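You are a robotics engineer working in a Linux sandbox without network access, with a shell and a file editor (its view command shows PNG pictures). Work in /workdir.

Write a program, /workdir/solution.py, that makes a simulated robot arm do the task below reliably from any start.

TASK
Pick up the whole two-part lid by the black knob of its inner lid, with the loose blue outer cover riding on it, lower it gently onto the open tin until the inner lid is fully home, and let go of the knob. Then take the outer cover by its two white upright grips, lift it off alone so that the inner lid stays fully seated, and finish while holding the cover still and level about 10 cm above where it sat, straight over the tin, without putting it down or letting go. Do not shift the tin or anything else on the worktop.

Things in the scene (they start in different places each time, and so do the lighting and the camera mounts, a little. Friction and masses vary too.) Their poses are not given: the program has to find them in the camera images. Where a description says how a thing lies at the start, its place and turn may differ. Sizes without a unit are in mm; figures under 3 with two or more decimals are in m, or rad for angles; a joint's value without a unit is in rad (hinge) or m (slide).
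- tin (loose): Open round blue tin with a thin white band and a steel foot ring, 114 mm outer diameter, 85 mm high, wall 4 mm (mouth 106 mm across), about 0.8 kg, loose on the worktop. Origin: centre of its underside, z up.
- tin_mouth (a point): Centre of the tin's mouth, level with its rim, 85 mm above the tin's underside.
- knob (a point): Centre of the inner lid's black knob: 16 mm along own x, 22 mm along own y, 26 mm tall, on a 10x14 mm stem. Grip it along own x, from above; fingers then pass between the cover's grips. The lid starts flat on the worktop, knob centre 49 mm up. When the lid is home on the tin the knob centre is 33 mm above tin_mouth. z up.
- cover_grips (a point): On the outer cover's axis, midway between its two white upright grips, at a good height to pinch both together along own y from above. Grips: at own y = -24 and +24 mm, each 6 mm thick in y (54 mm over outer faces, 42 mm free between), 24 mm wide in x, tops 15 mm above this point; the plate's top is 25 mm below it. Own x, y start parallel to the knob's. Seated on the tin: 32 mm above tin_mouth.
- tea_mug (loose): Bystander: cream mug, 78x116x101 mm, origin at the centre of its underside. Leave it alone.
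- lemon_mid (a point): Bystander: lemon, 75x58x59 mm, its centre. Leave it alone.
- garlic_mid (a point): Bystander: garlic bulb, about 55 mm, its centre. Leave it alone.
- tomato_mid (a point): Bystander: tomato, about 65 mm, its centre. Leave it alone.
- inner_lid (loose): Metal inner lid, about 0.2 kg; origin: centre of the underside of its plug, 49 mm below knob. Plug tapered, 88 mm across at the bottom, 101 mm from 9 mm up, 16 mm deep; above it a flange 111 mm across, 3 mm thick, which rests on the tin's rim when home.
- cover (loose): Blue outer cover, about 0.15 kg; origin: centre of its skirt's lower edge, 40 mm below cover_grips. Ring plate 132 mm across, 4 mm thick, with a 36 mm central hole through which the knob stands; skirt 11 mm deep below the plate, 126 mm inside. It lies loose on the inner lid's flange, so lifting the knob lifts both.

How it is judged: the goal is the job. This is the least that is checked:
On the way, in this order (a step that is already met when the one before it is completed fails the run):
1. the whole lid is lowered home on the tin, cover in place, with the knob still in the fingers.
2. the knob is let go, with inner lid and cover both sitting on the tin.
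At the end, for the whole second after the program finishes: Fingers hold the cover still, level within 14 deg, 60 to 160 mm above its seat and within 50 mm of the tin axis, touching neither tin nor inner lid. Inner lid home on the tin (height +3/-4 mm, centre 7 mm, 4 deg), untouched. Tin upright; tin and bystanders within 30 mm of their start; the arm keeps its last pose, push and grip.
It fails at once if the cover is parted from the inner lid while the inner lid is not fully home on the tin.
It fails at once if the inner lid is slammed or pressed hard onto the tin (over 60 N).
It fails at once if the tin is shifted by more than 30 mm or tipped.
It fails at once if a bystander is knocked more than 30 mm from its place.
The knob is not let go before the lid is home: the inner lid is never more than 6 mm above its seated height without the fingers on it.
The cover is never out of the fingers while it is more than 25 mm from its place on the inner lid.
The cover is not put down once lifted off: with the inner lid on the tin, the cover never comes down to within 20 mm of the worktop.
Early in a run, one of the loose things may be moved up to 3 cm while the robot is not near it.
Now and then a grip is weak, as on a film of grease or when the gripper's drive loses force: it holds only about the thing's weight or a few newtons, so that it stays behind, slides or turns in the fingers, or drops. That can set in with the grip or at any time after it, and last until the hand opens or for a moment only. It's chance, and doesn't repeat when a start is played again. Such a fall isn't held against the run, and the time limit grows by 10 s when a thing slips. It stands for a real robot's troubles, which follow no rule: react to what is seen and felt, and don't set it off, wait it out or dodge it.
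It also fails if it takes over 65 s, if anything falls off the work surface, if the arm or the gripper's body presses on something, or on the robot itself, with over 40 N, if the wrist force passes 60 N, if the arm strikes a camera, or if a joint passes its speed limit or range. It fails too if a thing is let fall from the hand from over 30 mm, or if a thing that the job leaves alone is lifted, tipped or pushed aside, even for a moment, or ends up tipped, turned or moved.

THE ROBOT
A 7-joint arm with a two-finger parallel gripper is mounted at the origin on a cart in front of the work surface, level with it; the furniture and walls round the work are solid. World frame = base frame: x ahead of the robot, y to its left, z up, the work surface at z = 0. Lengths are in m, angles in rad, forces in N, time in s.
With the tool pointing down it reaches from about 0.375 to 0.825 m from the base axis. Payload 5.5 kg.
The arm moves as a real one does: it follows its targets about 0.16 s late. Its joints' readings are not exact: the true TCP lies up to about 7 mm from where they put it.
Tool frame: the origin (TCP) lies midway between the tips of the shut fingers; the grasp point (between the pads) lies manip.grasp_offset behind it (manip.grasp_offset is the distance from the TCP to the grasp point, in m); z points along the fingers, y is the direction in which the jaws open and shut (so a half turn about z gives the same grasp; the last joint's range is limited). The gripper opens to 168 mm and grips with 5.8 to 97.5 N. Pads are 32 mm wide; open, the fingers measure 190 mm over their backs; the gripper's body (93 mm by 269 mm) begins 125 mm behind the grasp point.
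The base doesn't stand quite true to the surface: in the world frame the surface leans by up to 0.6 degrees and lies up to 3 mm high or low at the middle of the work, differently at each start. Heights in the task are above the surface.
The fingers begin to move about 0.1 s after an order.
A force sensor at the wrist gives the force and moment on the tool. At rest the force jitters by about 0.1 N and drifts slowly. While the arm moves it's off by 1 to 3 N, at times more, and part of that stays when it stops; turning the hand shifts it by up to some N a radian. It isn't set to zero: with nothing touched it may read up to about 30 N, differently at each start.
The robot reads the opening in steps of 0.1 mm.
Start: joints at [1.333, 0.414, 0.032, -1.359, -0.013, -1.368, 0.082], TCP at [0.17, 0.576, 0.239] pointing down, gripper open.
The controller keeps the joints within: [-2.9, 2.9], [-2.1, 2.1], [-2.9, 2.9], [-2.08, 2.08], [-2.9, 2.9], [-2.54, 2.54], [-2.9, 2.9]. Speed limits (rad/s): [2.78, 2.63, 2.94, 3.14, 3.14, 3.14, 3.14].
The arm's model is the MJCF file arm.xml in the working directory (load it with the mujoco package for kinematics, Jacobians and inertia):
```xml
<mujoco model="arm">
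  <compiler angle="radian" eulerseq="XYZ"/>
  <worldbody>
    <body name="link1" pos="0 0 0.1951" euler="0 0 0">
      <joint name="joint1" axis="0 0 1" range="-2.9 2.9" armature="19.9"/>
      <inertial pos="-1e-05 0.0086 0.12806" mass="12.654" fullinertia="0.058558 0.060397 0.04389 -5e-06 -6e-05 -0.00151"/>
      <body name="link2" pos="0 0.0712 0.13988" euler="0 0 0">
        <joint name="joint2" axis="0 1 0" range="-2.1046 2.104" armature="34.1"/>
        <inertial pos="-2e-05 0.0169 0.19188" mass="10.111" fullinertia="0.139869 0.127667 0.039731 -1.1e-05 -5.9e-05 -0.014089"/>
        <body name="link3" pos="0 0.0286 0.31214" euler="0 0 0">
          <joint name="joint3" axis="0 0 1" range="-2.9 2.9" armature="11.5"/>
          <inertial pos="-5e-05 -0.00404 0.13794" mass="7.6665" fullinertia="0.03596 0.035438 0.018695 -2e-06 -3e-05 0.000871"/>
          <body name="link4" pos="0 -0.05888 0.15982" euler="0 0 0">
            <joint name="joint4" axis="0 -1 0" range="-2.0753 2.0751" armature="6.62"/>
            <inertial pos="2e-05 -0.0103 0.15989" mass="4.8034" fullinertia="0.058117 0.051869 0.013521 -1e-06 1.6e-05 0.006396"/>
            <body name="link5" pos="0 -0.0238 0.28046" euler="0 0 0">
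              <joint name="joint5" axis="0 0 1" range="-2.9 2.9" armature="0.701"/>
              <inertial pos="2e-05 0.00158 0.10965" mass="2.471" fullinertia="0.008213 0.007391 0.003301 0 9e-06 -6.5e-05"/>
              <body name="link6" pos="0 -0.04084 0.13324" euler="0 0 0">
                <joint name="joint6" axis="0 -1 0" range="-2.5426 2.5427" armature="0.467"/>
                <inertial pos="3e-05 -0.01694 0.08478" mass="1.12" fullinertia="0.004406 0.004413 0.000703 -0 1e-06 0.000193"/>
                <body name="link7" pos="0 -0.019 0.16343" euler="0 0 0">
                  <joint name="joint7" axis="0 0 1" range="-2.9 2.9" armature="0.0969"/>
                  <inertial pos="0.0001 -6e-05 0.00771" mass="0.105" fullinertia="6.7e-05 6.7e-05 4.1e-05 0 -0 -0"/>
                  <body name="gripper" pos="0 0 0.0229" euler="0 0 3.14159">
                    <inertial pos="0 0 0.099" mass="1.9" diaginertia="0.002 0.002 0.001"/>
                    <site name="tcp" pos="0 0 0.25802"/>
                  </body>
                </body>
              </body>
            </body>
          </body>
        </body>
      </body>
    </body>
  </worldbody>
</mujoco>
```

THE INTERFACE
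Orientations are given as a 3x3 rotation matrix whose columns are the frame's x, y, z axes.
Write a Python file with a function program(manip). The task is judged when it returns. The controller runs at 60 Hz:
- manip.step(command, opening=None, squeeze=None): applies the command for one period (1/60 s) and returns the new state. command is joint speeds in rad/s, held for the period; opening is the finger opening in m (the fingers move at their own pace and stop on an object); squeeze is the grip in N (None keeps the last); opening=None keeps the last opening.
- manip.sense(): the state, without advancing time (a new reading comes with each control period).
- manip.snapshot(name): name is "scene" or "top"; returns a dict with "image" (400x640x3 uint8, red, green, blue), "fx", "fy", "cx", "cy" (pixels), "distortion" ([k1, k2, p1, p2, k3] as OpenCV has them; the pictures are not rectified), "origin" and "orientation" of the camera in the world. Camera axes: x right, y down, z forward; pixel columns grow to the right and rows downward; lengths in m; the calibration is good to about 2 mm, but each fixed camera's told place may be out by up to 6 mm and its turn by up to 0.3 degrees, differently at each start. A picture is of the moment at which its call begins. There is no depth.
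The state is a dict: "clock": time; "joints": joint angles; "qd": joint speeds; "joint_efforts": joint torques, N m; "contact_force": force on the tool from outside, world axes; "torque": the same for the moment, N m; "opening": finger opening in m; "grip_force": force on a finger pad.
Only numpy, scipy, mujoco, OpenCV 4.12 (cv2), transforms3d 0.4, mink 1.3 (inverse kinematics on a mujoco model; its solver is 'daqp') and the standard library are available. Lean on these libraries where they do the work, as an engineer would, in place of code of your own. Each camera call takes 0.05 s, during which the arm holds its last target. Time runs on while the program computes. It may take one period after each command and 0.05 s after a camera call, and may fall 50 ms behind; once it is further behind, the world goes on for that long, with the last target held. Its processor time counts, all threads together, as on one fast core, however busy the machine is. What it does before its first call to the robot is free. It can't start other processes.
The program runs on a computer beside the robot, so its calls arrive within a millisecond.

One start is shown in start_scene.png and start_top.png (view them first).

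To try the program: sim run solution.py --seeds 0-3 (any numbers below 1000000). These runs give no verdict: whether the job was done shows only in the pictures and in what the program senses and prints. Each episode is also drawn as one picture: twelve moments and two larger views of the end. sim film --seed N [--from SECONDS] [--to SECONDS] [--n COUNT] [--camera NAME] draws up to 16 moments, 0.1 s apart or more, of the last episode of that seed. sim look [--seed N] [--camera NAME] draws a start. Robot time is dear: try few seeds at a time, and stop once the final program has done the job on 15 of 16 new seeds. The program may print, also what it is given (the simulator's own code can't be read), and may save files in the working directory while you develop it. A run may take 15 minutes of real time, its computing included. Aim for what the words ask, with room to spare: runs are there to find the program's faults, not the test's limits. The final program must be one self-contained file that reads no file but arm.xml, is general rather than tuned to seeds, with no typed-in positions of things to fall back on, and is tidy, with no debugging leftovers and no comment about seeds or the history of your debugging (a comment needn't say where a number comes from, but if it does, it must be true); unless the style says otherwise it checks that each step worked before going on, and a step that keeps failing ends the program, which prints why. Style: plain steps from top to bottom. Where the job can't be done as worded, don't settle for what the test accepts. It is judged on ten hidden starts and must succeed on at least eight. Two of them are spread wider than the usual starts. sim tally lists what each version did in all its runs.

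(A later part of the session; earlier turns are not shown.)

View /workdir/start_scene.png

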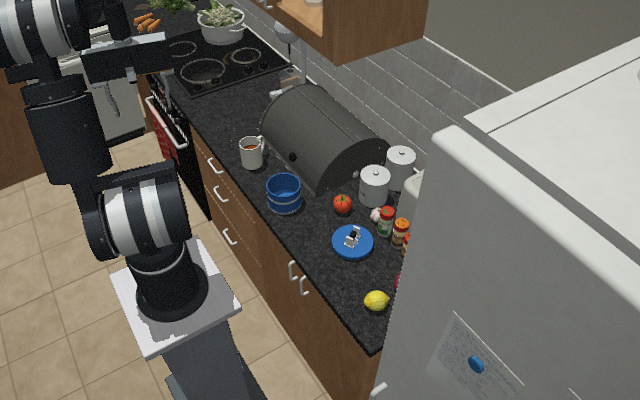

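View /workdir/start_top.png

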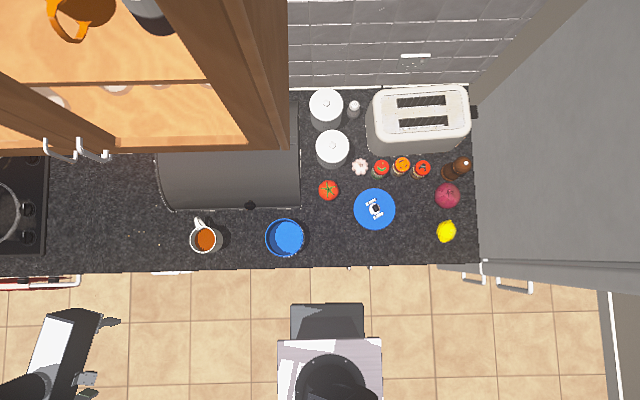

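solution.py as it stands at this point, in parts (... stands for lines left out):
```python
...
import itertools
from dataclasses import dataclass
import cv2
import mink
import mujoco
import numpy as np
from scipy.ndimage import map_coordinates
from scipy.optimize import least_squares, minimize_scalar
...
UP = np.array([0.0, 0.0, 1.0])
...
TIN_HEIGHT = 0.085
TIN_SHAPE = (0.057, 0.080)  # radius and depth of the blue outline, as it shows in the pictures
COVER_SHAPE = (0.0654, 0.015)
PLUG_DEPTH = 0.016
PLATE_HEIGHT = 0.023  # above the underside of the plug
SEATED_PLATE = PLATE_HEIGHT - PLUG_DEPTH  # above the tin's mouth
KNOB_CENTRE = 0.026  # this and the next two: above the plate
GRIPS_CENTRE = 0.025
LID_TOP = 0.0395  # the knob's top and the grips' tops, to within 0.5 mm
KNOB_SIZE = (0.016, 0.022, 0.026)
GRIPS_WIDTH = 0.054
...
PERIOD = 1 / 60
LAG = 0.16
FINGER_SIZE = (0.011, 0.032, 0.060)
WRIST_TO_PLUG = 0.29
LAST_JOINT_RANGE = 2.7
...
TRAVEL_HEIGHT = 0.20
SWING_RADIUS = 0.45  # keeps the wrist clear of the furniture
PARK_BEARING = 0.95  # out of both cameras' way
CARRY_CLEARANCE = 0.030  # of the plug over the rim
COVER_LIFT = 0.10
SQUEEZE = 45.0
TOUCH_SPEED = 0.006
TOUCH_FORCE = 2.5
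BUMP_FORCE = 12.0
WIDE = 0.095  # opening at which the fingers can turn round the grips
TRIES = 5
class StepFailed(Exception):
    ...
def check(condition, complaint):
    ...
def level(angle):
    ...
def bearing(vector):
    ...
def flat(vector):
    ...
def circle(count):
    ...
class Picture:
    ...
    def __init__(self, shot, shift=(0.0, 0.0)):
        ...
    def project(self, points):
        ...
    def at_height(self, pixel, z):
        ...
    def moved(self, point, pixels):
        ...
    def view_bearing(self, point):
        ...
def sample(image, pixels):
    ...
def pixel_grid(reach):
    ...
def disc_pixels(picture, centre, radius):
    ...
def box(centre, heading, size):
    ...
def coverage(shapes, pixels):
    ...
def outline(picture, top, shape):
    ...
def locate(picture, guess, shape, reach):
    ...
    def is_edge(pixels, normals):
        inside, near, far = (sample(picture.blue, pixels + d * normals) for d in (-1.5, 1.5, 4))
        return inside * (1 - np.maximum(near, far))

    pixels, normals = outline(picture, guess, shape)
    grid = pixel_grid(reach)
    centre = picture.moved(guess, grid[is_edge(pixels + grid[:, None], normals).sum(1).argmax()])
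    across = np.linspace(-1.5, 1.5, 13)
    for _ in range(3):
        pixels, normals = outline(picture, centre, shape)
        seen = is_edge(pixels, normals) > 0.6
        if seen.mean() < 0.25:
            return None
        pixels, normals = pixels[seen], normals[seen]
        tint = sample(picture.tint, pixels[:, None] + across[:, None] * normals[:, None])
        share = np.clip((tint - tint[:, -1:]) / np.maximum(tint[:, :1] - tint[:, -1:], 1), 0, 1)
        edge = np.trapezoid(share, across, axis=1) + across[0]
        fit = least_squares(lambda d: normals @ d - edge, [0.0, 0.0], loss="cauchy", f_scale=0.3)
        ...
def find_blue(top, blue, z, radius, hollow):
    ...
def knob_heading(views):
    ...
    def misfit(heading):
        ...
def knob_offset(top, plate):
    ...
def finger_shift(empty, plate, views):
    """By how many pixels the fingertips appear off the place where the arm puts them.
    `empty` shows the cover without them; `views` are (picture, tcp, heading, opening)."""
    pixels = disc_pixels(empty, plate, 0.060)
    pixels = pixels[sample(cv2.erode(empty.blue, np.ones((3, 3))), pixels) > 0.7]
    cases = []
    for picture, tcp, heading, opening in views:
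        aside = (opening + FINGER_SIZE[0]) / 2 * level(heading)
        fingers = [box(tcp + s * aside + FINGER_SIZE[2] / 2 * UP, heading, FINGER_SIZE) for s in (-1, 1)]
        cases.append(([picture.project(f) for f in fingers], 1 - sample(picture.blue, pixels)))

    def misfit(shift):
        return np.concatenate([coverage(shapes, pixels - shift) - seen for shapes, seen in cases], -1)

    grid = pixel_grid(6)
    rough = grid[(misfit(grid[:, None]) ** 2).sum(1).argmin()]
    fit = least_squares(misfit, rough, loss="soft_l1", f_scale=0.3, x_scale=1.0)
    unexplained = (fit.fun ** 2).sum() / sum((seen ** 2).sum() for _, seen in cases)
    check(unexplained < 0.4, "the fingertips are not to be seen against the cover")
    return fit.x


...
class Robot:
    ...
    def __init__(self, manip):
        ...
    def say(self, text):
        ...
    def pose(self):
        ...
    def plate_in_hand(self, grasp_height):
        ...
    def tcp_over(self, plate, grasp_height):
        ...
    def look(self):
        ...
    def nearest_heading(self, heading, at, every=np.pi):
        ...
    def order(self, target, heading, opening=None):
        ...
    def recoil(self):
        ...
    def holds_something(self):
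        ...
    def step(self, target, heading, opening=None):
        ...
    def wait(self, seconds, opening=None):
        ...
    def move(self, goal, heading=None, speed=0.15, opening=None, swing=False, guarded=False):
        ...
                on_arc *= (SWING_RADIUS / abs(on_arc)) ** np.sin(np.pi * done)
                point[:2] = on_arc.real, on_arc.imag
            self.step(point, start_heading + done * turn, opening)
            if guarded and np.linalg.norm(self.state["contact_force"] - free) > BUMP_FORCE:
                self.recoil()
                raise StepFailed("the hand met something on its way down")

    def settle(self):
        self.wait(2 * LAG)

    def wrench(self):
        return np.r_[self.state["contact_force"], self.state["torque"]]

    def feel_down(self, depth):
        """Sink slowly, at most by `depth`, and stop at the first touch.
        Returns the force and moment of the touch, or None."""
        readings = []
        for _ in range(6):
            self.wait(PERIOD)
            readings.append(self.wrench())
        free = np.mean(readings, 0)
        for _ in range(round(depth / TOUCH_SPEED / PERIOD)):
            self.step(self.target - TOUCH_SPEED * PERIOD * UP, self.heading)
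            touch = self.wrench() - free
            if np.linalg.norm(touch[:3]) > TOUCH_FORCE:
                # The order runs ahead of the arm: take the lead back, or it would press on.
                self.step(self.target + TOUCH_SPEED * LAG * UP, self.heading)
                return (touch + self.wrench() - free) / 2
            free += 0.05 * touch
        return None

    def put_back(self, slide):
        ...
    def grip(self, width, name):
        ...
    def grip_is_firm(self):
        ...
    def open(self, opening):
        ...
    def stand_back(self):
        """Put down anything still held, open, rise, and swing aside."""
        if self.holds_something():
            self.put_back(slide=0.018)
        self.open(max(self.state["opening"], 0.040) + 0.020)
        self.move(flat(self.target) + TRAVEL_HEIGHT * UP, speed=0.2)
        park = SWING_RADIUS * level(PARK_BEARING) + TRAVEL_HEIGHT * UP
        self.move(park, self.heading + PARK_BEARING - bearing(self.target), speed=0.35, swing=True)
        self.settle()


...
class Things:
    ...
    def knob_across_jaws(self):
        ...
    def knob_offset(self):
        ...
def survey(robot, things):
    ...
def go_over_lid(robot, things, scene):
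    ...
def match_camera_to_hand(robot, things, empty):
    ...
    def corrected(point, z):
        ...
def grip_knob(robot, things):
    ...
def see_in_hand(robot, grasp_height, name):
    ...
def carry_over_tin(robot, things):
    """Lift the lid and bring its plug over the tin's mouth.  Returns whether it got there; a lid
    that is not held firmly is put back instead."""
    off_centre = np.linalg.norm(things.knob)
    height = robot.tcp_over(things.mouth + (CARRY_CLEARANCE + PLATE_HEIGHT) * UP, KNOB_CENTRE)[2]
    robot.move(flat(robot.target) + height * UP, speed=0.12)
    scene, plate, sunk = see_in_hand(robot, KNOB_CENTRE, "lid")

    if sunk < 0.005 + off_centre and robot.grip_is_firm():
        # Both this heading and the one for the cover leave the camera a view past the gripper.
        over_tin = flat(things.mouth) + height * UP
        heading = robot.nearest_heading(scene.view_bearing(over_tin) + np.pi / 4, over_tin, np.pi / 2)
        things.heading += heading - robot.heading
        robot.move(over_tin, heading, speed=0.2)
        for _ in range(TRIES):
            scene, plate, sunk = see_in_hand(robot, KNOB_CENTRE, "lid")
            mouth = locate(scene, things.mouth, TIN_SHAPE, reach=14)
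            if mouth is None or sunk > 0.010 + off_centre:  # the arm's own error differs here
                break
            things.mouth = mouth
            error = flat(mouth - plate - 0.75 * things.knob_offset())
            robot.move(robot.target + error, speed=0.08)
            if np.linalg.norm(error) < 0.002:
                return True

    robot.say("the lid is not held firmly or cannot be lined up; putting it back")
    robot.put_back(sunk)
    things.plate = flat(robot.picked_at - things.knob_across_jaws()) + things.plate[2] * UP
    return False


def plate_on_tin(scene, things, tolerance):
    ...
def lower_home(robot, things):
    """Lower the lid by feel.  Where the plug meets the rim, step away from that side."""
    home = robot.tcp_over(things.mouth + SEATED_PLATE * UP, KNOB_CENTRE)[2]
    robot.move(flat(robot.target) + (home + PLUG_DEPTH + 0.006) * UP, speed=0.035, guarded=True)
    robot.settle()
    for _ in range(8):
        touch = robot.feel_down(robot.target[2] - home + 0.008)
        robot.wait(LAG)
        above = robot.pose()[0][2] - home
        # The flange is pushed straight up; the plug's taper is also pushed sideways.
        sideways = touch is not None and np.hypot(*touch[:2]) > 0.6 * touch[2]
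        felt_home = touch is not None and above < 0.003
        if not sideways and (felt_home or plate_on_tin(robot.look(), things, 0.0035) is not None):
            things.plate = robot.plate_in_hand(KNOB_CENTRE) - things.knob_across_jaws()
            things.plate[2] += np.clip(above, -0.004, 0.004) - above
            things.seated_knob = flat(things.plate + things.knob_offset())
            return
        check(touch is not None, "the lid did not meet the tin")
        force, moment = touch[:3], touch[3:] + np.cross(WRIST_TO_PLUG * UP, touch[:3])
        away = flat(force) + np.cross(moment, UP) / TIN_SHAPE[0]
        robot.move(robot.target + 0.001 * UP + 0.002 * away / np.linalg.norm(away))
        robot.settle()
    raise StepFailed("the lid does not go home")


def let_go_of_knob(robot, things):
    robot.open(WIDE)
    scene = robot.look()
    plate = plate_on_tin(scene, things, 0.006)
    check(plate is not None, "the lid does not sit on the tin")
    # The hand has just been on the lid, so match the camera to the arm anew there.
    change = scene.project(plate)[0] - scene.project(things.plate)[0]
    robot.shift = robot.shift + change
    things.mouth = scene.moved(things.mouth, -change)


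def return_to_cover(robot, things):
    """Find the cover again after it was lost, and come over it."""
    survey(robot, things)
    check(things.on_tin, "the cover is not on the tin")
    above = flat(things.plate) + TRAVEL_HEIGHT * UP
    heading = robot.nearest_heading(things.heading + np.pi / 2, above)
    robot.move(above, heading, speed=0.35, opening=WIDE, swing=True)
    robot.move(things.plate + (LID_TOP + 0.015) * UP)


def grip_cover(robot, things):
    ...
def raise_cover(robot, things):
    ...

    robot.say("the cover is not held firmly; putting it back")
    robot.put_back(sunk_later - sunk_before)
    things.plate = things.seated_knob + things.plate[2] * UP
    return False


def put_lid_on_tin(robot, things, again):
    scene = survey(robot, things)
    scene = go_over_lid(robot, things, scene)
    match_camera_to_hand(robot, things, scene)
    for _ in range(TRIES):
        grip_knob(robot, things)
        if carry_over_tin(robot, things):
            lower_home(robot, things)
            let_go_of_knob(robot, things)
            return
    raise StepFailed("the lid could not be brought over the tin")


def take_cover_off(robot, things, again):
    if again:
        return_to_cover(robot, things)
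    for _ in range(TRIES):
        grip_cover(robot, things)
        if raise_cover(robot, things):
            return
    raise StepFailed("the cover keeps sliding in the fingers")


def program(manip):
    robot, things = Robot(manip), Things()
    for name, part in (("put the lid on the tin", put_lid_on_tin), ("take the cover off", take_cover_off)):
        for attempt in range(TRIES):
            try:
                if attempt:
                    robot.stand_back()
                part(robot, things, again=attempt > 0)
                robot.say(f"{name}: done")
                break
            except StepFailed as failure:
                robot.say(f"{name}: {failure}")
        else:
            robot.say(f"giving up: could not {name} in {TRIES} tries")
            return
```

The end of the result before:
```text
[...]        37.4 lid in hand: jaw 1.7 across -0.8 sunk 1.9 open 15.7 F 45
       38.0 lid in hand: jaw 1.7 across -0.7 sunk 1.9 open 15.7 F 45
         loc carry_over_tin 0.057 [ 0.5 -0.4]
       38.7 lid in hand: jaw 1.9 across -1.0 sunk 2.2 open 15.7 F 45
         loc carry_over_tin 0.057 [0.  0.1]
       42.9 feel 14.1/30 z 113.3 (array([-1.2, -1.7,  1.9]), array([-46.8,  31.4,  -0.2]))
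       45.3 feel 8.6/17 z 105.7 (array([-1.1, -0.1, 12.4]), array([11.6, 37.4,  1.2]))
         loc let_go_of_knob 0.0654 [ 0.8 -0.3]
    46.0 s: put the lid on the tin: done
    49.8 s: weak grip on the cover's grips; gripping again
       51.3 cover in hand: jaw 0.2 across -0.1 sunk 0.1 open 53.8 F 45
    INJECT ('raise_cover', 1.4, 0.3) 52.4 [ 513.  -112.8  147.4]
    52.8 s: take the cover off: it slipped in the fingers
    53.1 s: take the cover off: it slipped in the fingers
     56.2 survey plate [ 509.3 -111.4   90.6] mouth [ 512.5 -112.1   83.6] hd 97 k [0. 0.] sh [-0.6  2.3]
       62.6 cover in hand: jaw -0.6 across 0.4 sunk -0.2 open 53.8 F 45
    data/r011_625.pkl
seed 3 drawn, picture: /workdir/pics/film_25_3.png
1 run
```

```bash
cd /workdir; cat > dev/t5.py <<'E'
import sys;sys.path.insert(0,'.')
from solution import *
import pickle,glob,types
np.set_printoptions(suppress=True,precision=2,linewidth=200)
def prof(P,c,shape):
    pixels,normals=outline(P,c,shape);across=np.linspace(-1.5,1.5,13)
    i,n,f=(sample(P.blue,pixels+d*normals) for d in(-1.5,1.5,4));seen=i*(1-np.maximum(n,f))>.6
    tint=sample(P.tint,pixels[:,None]+across[:,None]*normals[:,None])
    share=np.clip((tint-tint[:,-1:])/np.maximum(tint[:,:1]-tint[:,-1:],1),0,1);e=np.trapezoid(share,across,axis=1)-1.5
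    sec=np.round(np.arctan2(normals[:,1],normals[:,0])/(np.pi/4)).astype(int)%8
    return np.array([np.median(e[seen&(sec==k)]) if (seen&(sec==k)).sum()>1 else np.nan for k in range(8)])
A=[];B=[]
for f in sorted(glob.glob('data/p*.pkl')):
    d=pickle.load(open(f,'rb'))
    r=types.SimpleNamespace(manip=types.SimpleNamespace(snapshot=lambda n:d[n]),look=lambda:Picture(d['scene']));t=Things();P=survey(r,t)
    bl=d['scene']['image'][...,2].astype(np.float32);v=level(P.view_bearing(t.mouth))
    # tin: ridge of the rim
    c=t.mouth.copy()
    for _ in range(3):
        px,n=outline(P,c,(.055,0));s=np.linspace(-1.75,1.75,15);pr=sample(P.green+bl,px[:,None]+s[:,None]*n[:,None])
        w=np.clip(pr-np.maximum(pr[:,:1],pr[:,-1:]),0,None);ok=w.max(1)>25;e=(w@s)/np.maximum(w.sum(1),1)
        fit=least_squares(lambda q:(n@q[:2]+q[2]-e)[ok],[0,0,0],loss='cauchy',f_scale=.2);c=P.moved(c,fit.x[:2])
    A.append(np.r_[(t.mouth-c)@v*1e3,fit.x[2],prof(P,c,TIN_SHAPE)])
    c=t.plate.copy();v=level(P.view_bearing(c))
    for _ in range(3):
        px,n=outline(P,c,(.0654,0));s=np.linspace(-1.5,1.5,13);pr=sample(P.green,px[:,None]+s[:,None]*n[:,None])
        ok=pr[:,0]-pr[:,-1]>30;e=np.trapezoid((pr-pr[:,-1:])/np.maximum(pr[:,:1]-pr[:,-1:],1),s,axis=1)-1.5
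        fit=least_squares(lambda q:(n@q[:2]+q[2]-e)[ok],[0,0,0],loss='cauchy',f_scale=.2);c=P.moved(c,fit.x[:2])
    B.append(np.r_[(t.plate-c)@v*1e3,fit.x[2],prof(P,c,COVER_SHAPE)])
print('bias away(mm), grow, right, RB, bottom, LB, left, LT, top, RT')
for X in(A,B):print(np.array(X));print('mean',np.nanmean(X,0))
E
python dev/t5.py
```

```text
bias away(mm), grow, right, RB, bottom, LB, left, LT, top, RT
[[ 1.76 -0.2   0.15 -0.3  -0.44 -0.34 -0.35  0.22  0.39  0.31]
 [ 1.61 -0.01  0.09 -0.08  0.    0.18  0.55  0.71  0.53  0.35]
 [ 1.69 -0.14  0.16 -0.35 -0.43 -0.41 -0.04  0.24  0.43  0.33]
 [ 2.16 -0.19 -0.09 -0.41 -0.29 -0.14  0.26  0.55  0.56  0.32]
 [ 1.2  -0.07 -0.14  0.   -0.01  0.    0.21  0.51  0.59  0.37]
 [ 2.14 -0.1  -0.27 -0.22 -0.29 -0.3   0.16  0.48  0.51  0.35]
 [ 1.59 -0.08 -0.   -0.46 -0.13 -0.21  0.15  0.44  0.52 -0.04]
 [ 1.37 -0.04  0.35 -0.12 -0.09 -0.03  0.35  0.45  0.5   0.3 ]
 [ 1.98 -0.12 -0.12 -0.2  -0.15 -0.03  0.39  0.61  0.6   0.17]
 [ 1.79 -0.14 -0.16 -0.27 -0.14 -0.25  0.15  0.34  0.36  0.34]
 [ 0.71 -0.05 -0.01 -0.12 -0.02  0.06  0.27  0.42  0.42  0.31]
 [ 1.81 -0.26 -0.2  -0.4  -0.45 -0.29  0.07  0.26  0.29  0.04]]
mean [ 1.65 -0.12 -0.02 -0.24 -0.2  -0.15  0.18  0.44  0.48  0.26]
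[[ 1.47  0.08 -0.26 -0.29 -0.14 -0.25  0.05  0.15  0.18  0.17]
 [ 1.66  0.18  0.13 -0.19  0.04 -0.25  0.2   0.31  0.3   0.3 ]
 [ 1.75  0.15 -0.3  -0.19  0.07 -0.36  0.17  0.29  0.29  0.26]
 [ 1.29  0.15 -0.12 -0.07 -0.04 -0.25  0.14  0.26  0.24  0.16]
 [ 1.42  0.1   0.14 -0.35 -0.08 -0.35 -0.    0.31  0.16  0.17]
 [ 1.44  0.03  0.01 -0.36 -0.15 -0.35 -0.25  0.21  0.26  0.19]
 [ 2.14  0.16 -0.24 -0.06  0.06 -0.42  0.22  0.31  0.38  0.21]
 [ 1.58  0.22 -0.14 -0.28  0.04 -0.33  0.23  0.29  0.25  0.1 ]
 [ 1.38  0.21  0.13 -0.27 -0.14 -0.17 -0.03  0.39  0.28  0.26]
 [ 1.62  0.03  0.08 -0.29 -0.13 -0.31 -0.12  0.13  0.27  0.18]
 [ 1.55  0.12  0.08 -0.26 -0.04 -0.27  0.14  0.31  0.23  0.3 ]
 [ 0.74 -0.04 -0.1  -0.38 -0.13 -0.16 -0.23  0.09  0.12  0.13]]
mean [ 1.5   0.12 -0.05 -0.25 -0.05 -0.29  0.04  0.25  0.25  0.2 ]
```

```bash
cd /workdir; python - <<'E'
s=open('solution.py').read()
def R(a,b):
    global s
    assert s.count(a)==1,a
    s=s.replace(a,b)
R('self.open(max(self.state["opening"], 0.040) + 0.020)','self.open(WIDE)')
R("grid = pixel_grid(6)","grid = pixel_grid(8)")
R(', f_scale=0.3, x_scale=1.0)',', f_scale=0.3)')
R('''def let_go_of_knob(robot, things):
''','''def let_go_of_knob(robot, things):
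    """Open wide and see that lid and cover stay on the tin."""
''')
R('''def put_lid_on_tin(robot, things, again):
''','''def put_lid_on_tin(robot, things, again):
    if again:
        robot.stand_back()
''')
R('''    if again:
        return_to_cover''','''    if again:
        robot.stand_back()
        return_to_cover''')
R('''                if attempt:
                    robot.stand_back()
''','')
R('''    def settle(self):
''','''    def settle(self):
        """Wait for the arm to catch up with its orders."""
''')
R("            free += 0.05 * touch\n","            free += 0.05 * touch  # follow the sensor's drift\n")
R("        force, moment = touch[:3]","        # The moment about the plug's centre tells on which side it touches.\n        force, moment = touch[:3]")
R("            error = flat(","            # If knob and cover are not concentric, favour the plug: it has less room than the skirt.\n            error = flat(")
open('solution.py','w').write(s)
E
sed -n '235,640p' solution.py; sim run solution.py --seeds 100-107
```

```text
        return np.concatenate([coverage(shapes, pixels - shift) - seen for shapes, seen in cases], -1)

    grid = pixel_grid(8)
    rough = grid[(misfit(grid[:, None]) ** 2).sum(1).argmin()]
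    fit = least_squares(misfit, rough, loss="soft_l1", f_scale=0.3)
    unexplained = (fit.fun ** 2).sum() / sum((seen ** 2).sum() for _, seen in cases)
    check(unexplained < 0.4, "the fingertips are not to be seen against the cover")
    return fit.x


# ------------------------------------------------------------------------------------ moving

class Robot:
    """The arm with its tool pointing down, and the scene camera matched to it."""

    def __init__(self, manip):
        model = mujoco.MjModel.from_xml_path("arm.xml")
        self.manip = manip
        self.state = manip.sense()
        self.ordered = mink.Configuration(model, np.array(self.state["joints"]))
        self.measured = mink.Configuration(model)
        self.tool = mink.FrameTask("tcp", "site", 1.0, 0.5, lm_damping=1e-3)
        self.upright_elbow = mink.PostureTask(model, [0, 0, 2e-3, 0, 0, 0, 0], gain=0.05)
        self.upright_elbow.set_target(np.zeros(7))
        self.limits = [mink.ConfigurationLimit(model),
                       mink.VelocityLimit(model, {f"joint{i}": 2.2 for i in range(1, 8)})]
        self.target, self.heading = self.pose()
        self.held_width = None
        self.picked_at = None
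        self.shift = np.zeros(2)

    def say(self, text):
        print(f"{self.state['clock']:.1f} s: {text}")

    def pose(self):
        """TCP and heading according to the joint readings."""
        self.measured.update(np.array(self.state["joints"]))
        frame = self.measured.get_transform_frame_to_world("tcp", "site")
        return frame.translation().copy(), bearing(frame.rotation().as_matrix()[:, 1])

    def plate_in_hand(self, grasp_height):
        """Where the plate should be while the pads are `grasp_height` above it."""
        return self.pose()[0] + (self.manip.grasp_offset - grasp_height) * UP

    def tcp_over(self, plate, grasp_height):
        return plate + (grasp_height - self.manip.grasp_offset) * UP

    def look(self):
        return Picture(self.manip.snapshot("scene"), self.shift)

    def nearest_heading(self, heading, at, every=np.pi):
        """Of the headings `every` apart, the nearest that the last joint allows at `at`."""
        last_joint = self.ordered.q[6] + bearing(at) - bearing(self.target)
        turns = (heading - self.heading) % every + every * np.arange(-4, 4)
        return self.heading + min(turns[np.abs(last_joint - turns) < LAST_JOINT_RANGE], key=abs)

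    def order(self, target, heading, opening=None):
        """One control period towards a pose."""
        self.target, self.heading = target, heading
        rotation = np.array([level(heading + np.pi / 2), level(heading), -UP]).T
        self.tool.set_target(mink.SE3.from_rotation_and_translation(mink.SO3.from_matrix(rotation), target))
        speeds = mink.solve_ik(self.ordered, [self.tool, self.upright_elbow], PERIOD, "daqp",
                               damping=1e-7, limits=self.limits)
        self.ordered.integrate_inplace(speeds, PERIOD)
        self.state = self.manip.step(speeds, opening=opening, squeeze=SQUEEZE)

    def recoil(self):
        """Stop, and back up a little from the height the hand has reached."""
        stop = flat(self.target) + (self.pose()[0][2] + 0.004) * UP
        for _ in range(round(2 * LAG / PERIOD)):
            self.order(stop, self.heading)

    def holds_something(self):
        return self.held_width is not None and self.state["opening"] > self.held_width - 0.006

    def step(self, target, heading, opening=None):
        """Like `order`, but stop and fail if what is held gets away."""
        self.order(target, heading, opening)
        if self.held_width and (self.state["grip_force"] < 0.5 or not self.holds_something()):
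            self.recoil()
            raise StepFailed("it slipped in the fingers")

    def wait(self, seconds, opening=None):
        for _ in range(round(seconds / PERIOD)):
            self.step(self.target, self.heading, opening)

    def move(self, goal, heading=None, speed=0.15, opening=None, swing=False, guarded=False):
        """Move smoothly: in a line, or round the base if `swing`.  If `guarded`, back away from
        anything that is met and fail."""
        start, start_heading = self.target, self.heading
        turn = 0 if heading is None else heading - start_heading
        seconds = max(0.25 + np.linalg.norm(goal - start) / speed, 0.25 + abs(turn) / 1.1)
        free = np.array(self.state["contact_force"])
        for t in np.linspace(0, 1, round(seconds / PERIOD) + 1)[1:]:
            done = t ** 3 * (10 - 15 * t + 6 * t * t)
            point = start + done * (goal - start)
            if swing:
                a, b = complex(*start[:2]), complex(*goal[:2])
                on_arc = a * (b / a) ** done
                on_arc *= (SWING_RADIUS / abs(on_arc)) ** np.sin(np.pi * done)
                point[:2] = on_arc.real, on_arc.imag
            self.step(point, start_heading + done * turn, opening)
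            if guarded and np.linalg.norm(self.state["contact_force"] - free) > BUMP_FORCE:
                self.recoil()
                raise StepFailed("the hand met something on its way down")

    def settle(self):
        """Wait for the arm to catch up with its orders."""
        self.wait(2 * LAG)

    def wrench(self):
        return np.r_[self.state["contact_force"], self.state["torque"]]

    def feel_down(self, depth):
        """Sink slowly, at most by `depth`, and stop at the first touch.
        Returns the force and moment of the touch, or None."""
        readings = []
        for _ in range(6):
            self.wait(PERIOD)
            readings.append(self.wrench())
        free = np.mean(readings, 0)
        for _ in range(round(depth / TOUCH_SPEED / PERIOD)):
            self.step(self.target - TOUCH_SPEED * PERIOD * UP, self.heading)
            touch = self.wrench() - free
            if np.linalg.norm(touch[:3]) > TOUCH_FORCE:
                # The order runs ahead of the arm: take the lead back, or it would press on.
                self.step(self.target + TOUCH_SPEED * LAG * UP, self.heading)
                return (touch + self.wrench() - free) / 2
            free += 0.05 * touch  # follow the sensor's drift
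        return None

    def put_back(self, slide):
        """Set down what is held where it was picked up.  It hangs at most about `slide` too low."""
        near = self.picked_at + (max(slide, 0) + 0.007) * UP
        if np.linalg.norm(flat(self.target - near)) > 0.015:
            clear = (TIN_HEIGHT + CARRY_CLEARANCE + PLATE_HEIGHT + KNOB_CENTRE) * UP
            self.move(flat(self.target) + clear, speed=0.1)
            self.move(flat(near) + clear, speed=0.2)
        self.move(near, speed=0.1)
        self.settle()
        self.feel_down(near[2] - self.picked_at[2] + 0.003)
        self.open(self.held_width + 0.024)

    def grip(self, width, name):
        """Close gently on something `width` wide and check that it is what is held."""
        for _ in range(TRIES):
            for opening in np.arange(self.state["opening"], width - 0.004, -0.04 * PERIOD):
                self.step(self.target, self.heading, opening)
            self.wait(0.4, opening=0.0)
            opening = self.state["opening"]
            check(-0.003 < opening - width < 0.006,  # a thing gripped a little askew is wider
                  f"the fingers stopped at {opening * 1000:.0f} mm, not on the {name}")
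            if self.grip_is_firm():
                self.held_width, self.picked_at = width, self.target
                return
            self.say(f"weak grip on the {name}; gripping again")
            self.open(width + 0.020)
        raise StepFailed(f"the grip on the {name} stays weak")

    def grip_is_firm(self):
        return self.state["grip_force"] > SQUEEZE / 2

    def open(self, opening):
        """Let go of anything held and bring the fingers to `opening`."""
        self.held_width = None
        for _ in range(round(1.5 / PERIOD)):
            self.wait(PERIOD, opening)
            if abs(self.state["opening"] - opening) < 0.003:
                return
        raise StepFailed("the fingers did not reach their opening")

    def stand_back(self):
        """Put down anything still held, open, rise, and swing aside."""
        if self.holds_something():
            self.put_back(slide=0.018)
        self.open(WIDE)
        self.move(flat(self.target) + TRAVEL_HEIGHT * UP, speed=0.2)
        park = SWING_RADIUS * level(PARK_BEARING) + TRAVEL_HEIGHT * UP
        self.move(park, self.heading + PARK_BEARING - bearing(self.target), speed=0.35, swing=True)
        self.settle()


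# ------------------------------------------------------------------------------------ the job

@dataclass
class Things:
    """What is known so far, as the arm measures it."""
    worktop: float = 0.0  # its height
    worktop_felt: bool = False
    mouth: np.ndarray = None  # centre of the tin's mouth
    plate: np.ndarray = None
    heading: float = 0.0  # of the lid's own x axis
    knob: np.ndarray = None  # its offset from the cover's axis, in the lid's own axes
    on_tin: bool = False
    seated_knob: np.ndarray = None  # the knob's axis, once the lid is home

    def knob_across_jaws(self):
        return self.knob[0] * level(self.heading)

    def knob_offset(self):
        return self.knob_across_jaws() + self.knob[1] * level(self.heading + np.pi / 2)


def survey(robot, things):
    """Find tin and lid with the arm out of the way."""
    top, scene = Picture(robot.manip.snapshot("top")), robot.look()
    plate, score = find_blue(top, top.blue, PLATE_HEIGHT, COVER_SHAPE[0], hollow=True)
    check(score > 0.6, "the lid is not to be seen from above")

    rest = cv2.fillConvexPoly(top.blue.copy(), top.project(plate + 0.066 * circle(24)).astype(np.int32), 0)
    mouth, score = find_blue(top, rest, TIN_HEIGHT, TIN_SHAPE[0], hollow=False)
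    if score > 0.8:
        things.mouth = locate(scene, mouth + things.worktop * UP, TIN_SHAPE, reach=8)
    check(things.mouth is not None, "the tin is not to be seen")

    raised = top.at_height(top.project(plate), TIN_HEIGHT + SEATED_PLATE)
    things.on_tin = np.linalg.norm(flat(raised - things.mouth)) < TIN_SHAPE[0]
    from_above = locate(top, raised if things.on_tin else plate, COVER_SHAPE, reach=5)
    check(from_above is not None, "the lid does not lie flat")
    things.plate = locate(scene, from_above + things.worktop * UP, COVER_SHAPE, reach=10)
    check(things.plate is not None, "the lid is not to be seen from the side")
    things.heading = knob_heading([(top, from_above), (scene, things.plate)])
    offset = knob_offset(top, from_above)
    things.knob = np.array([offset @ level(things.heading), offset @ level(things.heading + np.pi / 2)])
    return scene


def go_over_lid(robot, things, scene):
    """Swing over the lid, broadside to the scene camera, and see whether it is still there."""
    above = flat(things.plate) + (TRAVEL_HEIGHT + 0.02 * things.on_tin) * UP
    broadside = robot.nearest_heading(scene.view_bearing(above) + np.pi / 2, above)
    robot.move(above, broadside, speed=0.35, opening=0.080, swing=True)
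    robot.settle()
    scene = robot.look()
    plate = locate(scene, things.plate, COVER_SHAPE, reach=14)
    check(plate is not None, "the lid is no longer where it was")
    if np.linalg.norm(plate - things.plate) > 0.003:
        things.heading = knob_heading([(scene, plate)])
    things.plate = plate
    return scene


def match_camera_to_hand(robot, things, empty):
    """Show the fingertips against the cover from a few places, then feel for the lid's top.
    Afterwards the scene camera gives positions as the arm measures them."""
    view = empty.view_bearing(things.plate)
    near_tin = np.linalg.norm(flat(things.plate - things.mouth)) < 0.17
    height = LID_TOP + (0.035 if near_tin else 0.018)
    sight = empty.origin - things.plate
    showing = things.plate + sight * height / sight[2] + 0.008 * level(view)
    views = []
    for nudge in np.linspace(-1, 1, 4):
        robot.move(showing + nudge * 0.004 * (level(view) + level(view + np.pi / 2)))
        robot.settle()
        tcp, heading = robot.pose()
        views.append((robot.look(), tcp, heading, robot.state["opening"]))
    plate = locate(views[-1][0], things.plate, COVER_SHAPE, reach=4)
    check(plate is not None and np.linalg.norm(plate - things.plate) < 0.004, "the lid has moved")
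    shift = finger_shift(empty, things.plate, views)
    robot.shift = robot.shift + shift

    def corrected(point, z):
        return empty.at_height(empty.project(point) - shift, z)

    knob_top = corrected(things.plate, things.plate[2]) + things.knob_offset() + LID_TOP * UP
    margin = 0.020 if things.on_tin else 0.011  # a lid that fell onto the tin may sit high
    robot.move(flat(knob_top) + robot.target[2] * UP, opening=0.0)
    robot.open(0.0)
    robot.move(knob_top + margin * UP, speed=0.05, guarded=True)
    robot.settle()
    check(robot.feel_down(margin + 0.013) is not None, "the knob's top was not felt")
    things.plate = corrected(things.plate, robot.pose()[0][2] - LID_TOP)
    if not things.worktop_felt:
        things.worktop, things.worktop_felt = things.plate[2] - PLATE_HEIGHT, True
    things.mouth = corrected(things.mouth, things.worktop + TIN_HEIGHT)
    robot.move(things.plate + (LID_TOP + 0.010) * UP)


def grip_knob(robot, things):
    """Come down on either side of the knob and close between the cover's grips."""
    grasp = robot.tcp_over(things.plate + things.knob_across_jaws(), KNOB_CENTRE)
    heading = robot.nearest_heading(things.heading, grasp)
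    robot.move(flat(grasp) + robot.target[2] * UP, heading, opening=0.048)
    robot.open(0.048)
    robot.move(grasp, speed=0.03, guarded=True)
    robot.settle()
    robot.grip(KNOB_SIZE[0], "knob")


def see_in_hand(robot, grasp_height, name):
    """A new picture, the held cover's plate in it, and how far that seems to have sunk."""
    robot.settle()
    expected, scene = robot.plate_in_hand(grasp_height), robot.look()
    plate = locate(scene, expected, COVER_SHAPE, reach=8)
    check(plate is not None, f"the {name} is not to be seen in the hand")
    sight = scene.origin - expected
    sunk = (plate - expected) @ flat(sight) * sight[2] / (flat(sight) @ flat(sight))
    return scene, plate, sunk


def carry_over_tin(robot, things):
    """Lift the lid and bring its plug over the tin's mouth.  Returns whether it got there; a lid
    that is not held firmly is put back instead."""
    off_centre = np.linalg.norm(things.knob)
    height = robot.tcp_over(things.mouth + (CARRY_CLEARANCE + PLATE_HEIGHT) * UP, KNOB_CENTRE)[2]
    robot.move(flat(robot.target) + height * UP, speed=0.12)
    scene, plate, sunk = see_in_hand(robot, KNOB_CENTRE, "lid")

    if sunk < 0.005 + off_centre and robot.grip_is_firm():
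        # Both this heading and the one for the cover leave the camera a view past the gripper.
        over_tin = flat(things.mouth) + height * UP
        heading = robot.nearest_heading(scene.view_bearing(over_tin) + np.pi / 4, over_tin, np.pi / 2)
        things.heading += heading - robot.heading
        robot.move(over_tin, heading, speed=0.2)
        for _ in range(TRIES):
            scene, plate, sunk = see_in_hand(robot, KNOB_CENTRE, "lid")
            mouth = locate(scene, things.mouth, TIN_SHAPE, reach=14)
            if mouth is None or sunk > 0.010 + off_centre:  # the arm's own error differs here
                break
            things.mouth = mouth
            # If knob and cover are not concentric, favour the plug: it has less room than the skirt.
            error = flat(mouth - plate - 0.75 * things.knob_offset())
            robot.move(robot.target + error, speed=0.08)
            if np.linalg.norm(error) < 0.002:
                return True

    robot.say("the lid is not held firmly or cannot be lined up; putting it back")
    robot.put_back(sunk)
    things.plate = flat(robot.picked_at - things.knob_across_jaws()) + things.plate[2] * UP
    return False


def plate_on_tin(scene, things, tolerance):
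    """The plate if the lid appears to be home on the tin, else None."""
    seat = things.mouth + SEATED_PLATE * UP
    plate = locate(scene, seat, COVER_SHAPE, reach=8)
    if plate is None or np.linalg.norm(plate + things.knob_offset() - seat) > tolerance:
        return None
    return plate


def lower_home(robot, things):
    """Lower the lid by feel.  Where the plug meets the rim, step away from that side."""
    home = robot.tcp_over(things.mouth + SEATED_PLATE * UP, KNOB_CENTRE)[2]
    robot.move(flat(robot.target) + (home + PLUG_DEPTH + 0.006) * UP, speed=0.035, guarded=True)
    robot.settle()
    for _ in range(8):
        touch = robot.feel_down(robot.target[2] - home + 0.008)
        robot.wait(LAG)
        above = robot.pose()[0][2] - home
        # The flange is pushed straight up; the plug's taper is also pushed sideways.
        sideways = touch is not None and np.hypot(*touch[:2]) > 0.6 * touch[2]
        felt_home = touch is not None and above < 0.003
        if not sideways and (felt_home or plate_on_tin(robot.look(), things, 0.0035) is not None):
            things.plate = robot.plate_in_hand(KNOB_CENTRE) - things.knob_across_jaws()
            things.plate[2] += np.clip(above, -0.004, 0.004) - above
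            things.seated_knob = flat(things.plate + things.knob_offset())
            return
        check(touch is not None, "the lid did not meet the tin")
        # The moment about the plug's centre tells on which side it touches.
        force, moment = touch[:3], touch[3:] + np.cross(WRIST_TO_PLUG * UP, touch[:3])
        away = flat(force) + np.cross(moment, UP) / TIN_SHAPE[0]
        robot.move(robot.target + 0.001 * UP + 0.002 * away / np.linalg.norm(away))
        robot.settle()
    raise StepFailed("the lid does not go home")


def let_go_of_knob(robot, things):
    """Open wide and see that lid and cover stay on the tin."""
    robot.open(WIDE)
    scene = robot.look()
    plate = plate_on_tin(scene, things, 0.006)
    check(plate is not None, "the lid does not sit on the tin")
    # The hand has just been on the lid, so match the camera to the arm anew there.
    change = scene.project(plate)[0] - scene.project(things.plate)[0]
    robot.shift = robot.shift + change
    things.mouth = scene.moved(things.mouth, -change)


def return_to_cover(robot, things):
    """Find the cover again after it was lost, and come over it."""
    survey(robot, things)
    check(things.on_tin, "the cover is not on the tin")
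    above = flat(things.plate) + TRAVEL_HEIGHT * UP
    heading = robot.nearest_heading(things.heading + np.pi / 2, above)
    robot.move(above, heading, speed=0.35, opening=WIDE, swing=True)
    robot.move(things.plate + (LID_TOP + 0.015) * UP)


def grip_cover(robot, things):
    """Turn the open fingers to the outer faces of the grips and pinch."""
    grasp = robot.tcp_over(things.plate, GRIPS_CENTRE)
    robot.move(flat(grasp) + robot.target[2] * UP, robot.nearest_heading(things.heading + np.pi / 2, grasp))
    robot.settle()
    robot.move(grasp, speed=0.03, opening=GRIPS_WIDTH + 0.024, guarded=True)
    robot.settle()
    robot.grip(GRIPS_WIDTH, "cover's grips")


def raise_cover(robot, things):
    """Lift the cover straight up.  Returns whether it hangs firm and still; if not, it is put
    back on the inner lid."""
    _, _, sunk_before = see_in_hand(robot, GRIPS_CENTRE, "cover")
    # Bring the hole round the knob before rising, so that the cover cannot catch under it.
    centred = robot.picked_at = things.seated_knob + robot.target[2] * UP
    robot.move(centred + 0.002 * UP, speed=0.03)
seed 100: ran (31.73 s, 0.13 s of it while the program computed)
  peaks (forces smoothed over 0.04 s; joint_speed as a share of its limit): {'wrist_N': 19.65, 'joint_speed': 0.54}
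  printed:
    23.6 s: put the lid on the tin: done
    30.4 s: take the cover off: done
seed 101: ran (32.28 s, 0.07 s of it while the program computed)
  peaks (forces smoothed over 0.04 s; joint_speed as a share of its limit): {'wrist_N': 21.22, 'joint_speed': 0.54}
  printed:
    24.2 s: put the lid on the tin: done
    30.9 s: take the cover off: done
seed 102: ran (32.43 s, 0.12 s of it while the program computed)
  peaks (forces smoothed over 0.04 s; joint_speed as a share of its limit): {'wrist_N': 22.35, 'joint_speed': 0.54}
  printed:
    24.3 s: put the lid on the tin: done
    31.1 s: take the cover off: done
seed 103: ran (34.88 s, 0.05 s of it while the program computed)
  peaks (forces smoothed over 0.04 s; joint_speed as a share of its limit): {'wrist_N': 19.46, 'joint_speed': 0.54}
  printed:
    26.7 s: put the lid on the tin: done
    33.5 s: take the cover off: done
seed 104: ran (36.49 s, 0.12 s of it while the program computed)
  peaks (forces smoothed over 0.04 s; joint_speed as a share of its limit): {'wrist_N': 20.47, 'joint_speed': 0.54}
  printed:
    28.4 s: put the lid on the tin: done
    35.1 s: take the cover off: done
seed 105: ran (33.8 s, 0.08 s of it while the program computed)
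  peaks (forces smoothed over 0.04 s; joint_speed as a share of its limit): {'wrist_N': 22.21, 'joint_speed': 0.54}
  printed:
    25.7 s: put the lid on the tin: done
    32.5 s: take the cover off: done
seed 106: ran (31.88 s, 0.12 s of it while the program computed)
  peaks (forces smoothed over 0.04 s; joint_speed as a share of its limit): {'wrist_N': 20.69, 'joint_speed': 0.54}
  printed:
    23.8 s: put the lid on the tin: done
    30.5 s: take the cover off: done
seed 107: ran (33.05 s, 0.07 s of it while the program computed)
  peaks (forces smoothed over 0.04 s; joint_speed as a share of its limit): {'wrist_N': 22.82, 'joint_speed': 0.54}
  printed:
    24.9 s: put the lid on the tin: done
    31.7 s: take the cover off: done
seed 100 drawn, picture: /workdir/pics/film_33_100.png
seed 101 drawn, picture: /workdir/pics/film_33_101.png
seed 102 drawn, picture: /workdir/pics/film_33_102.png
seed 103 drawn, picture: /workdir/pics/film_33_103.png
seed 104 drawn, picture: /workdir/pics/film_33_104.png
seed 105 drawn, picture: /workdir/pics/film_33_105.png
seed 106 drawn, picture: /workdir/pics/film_33_106.png
seed 107 drawn, picture: /workdir/pics/film_33_107.png
8 run
```

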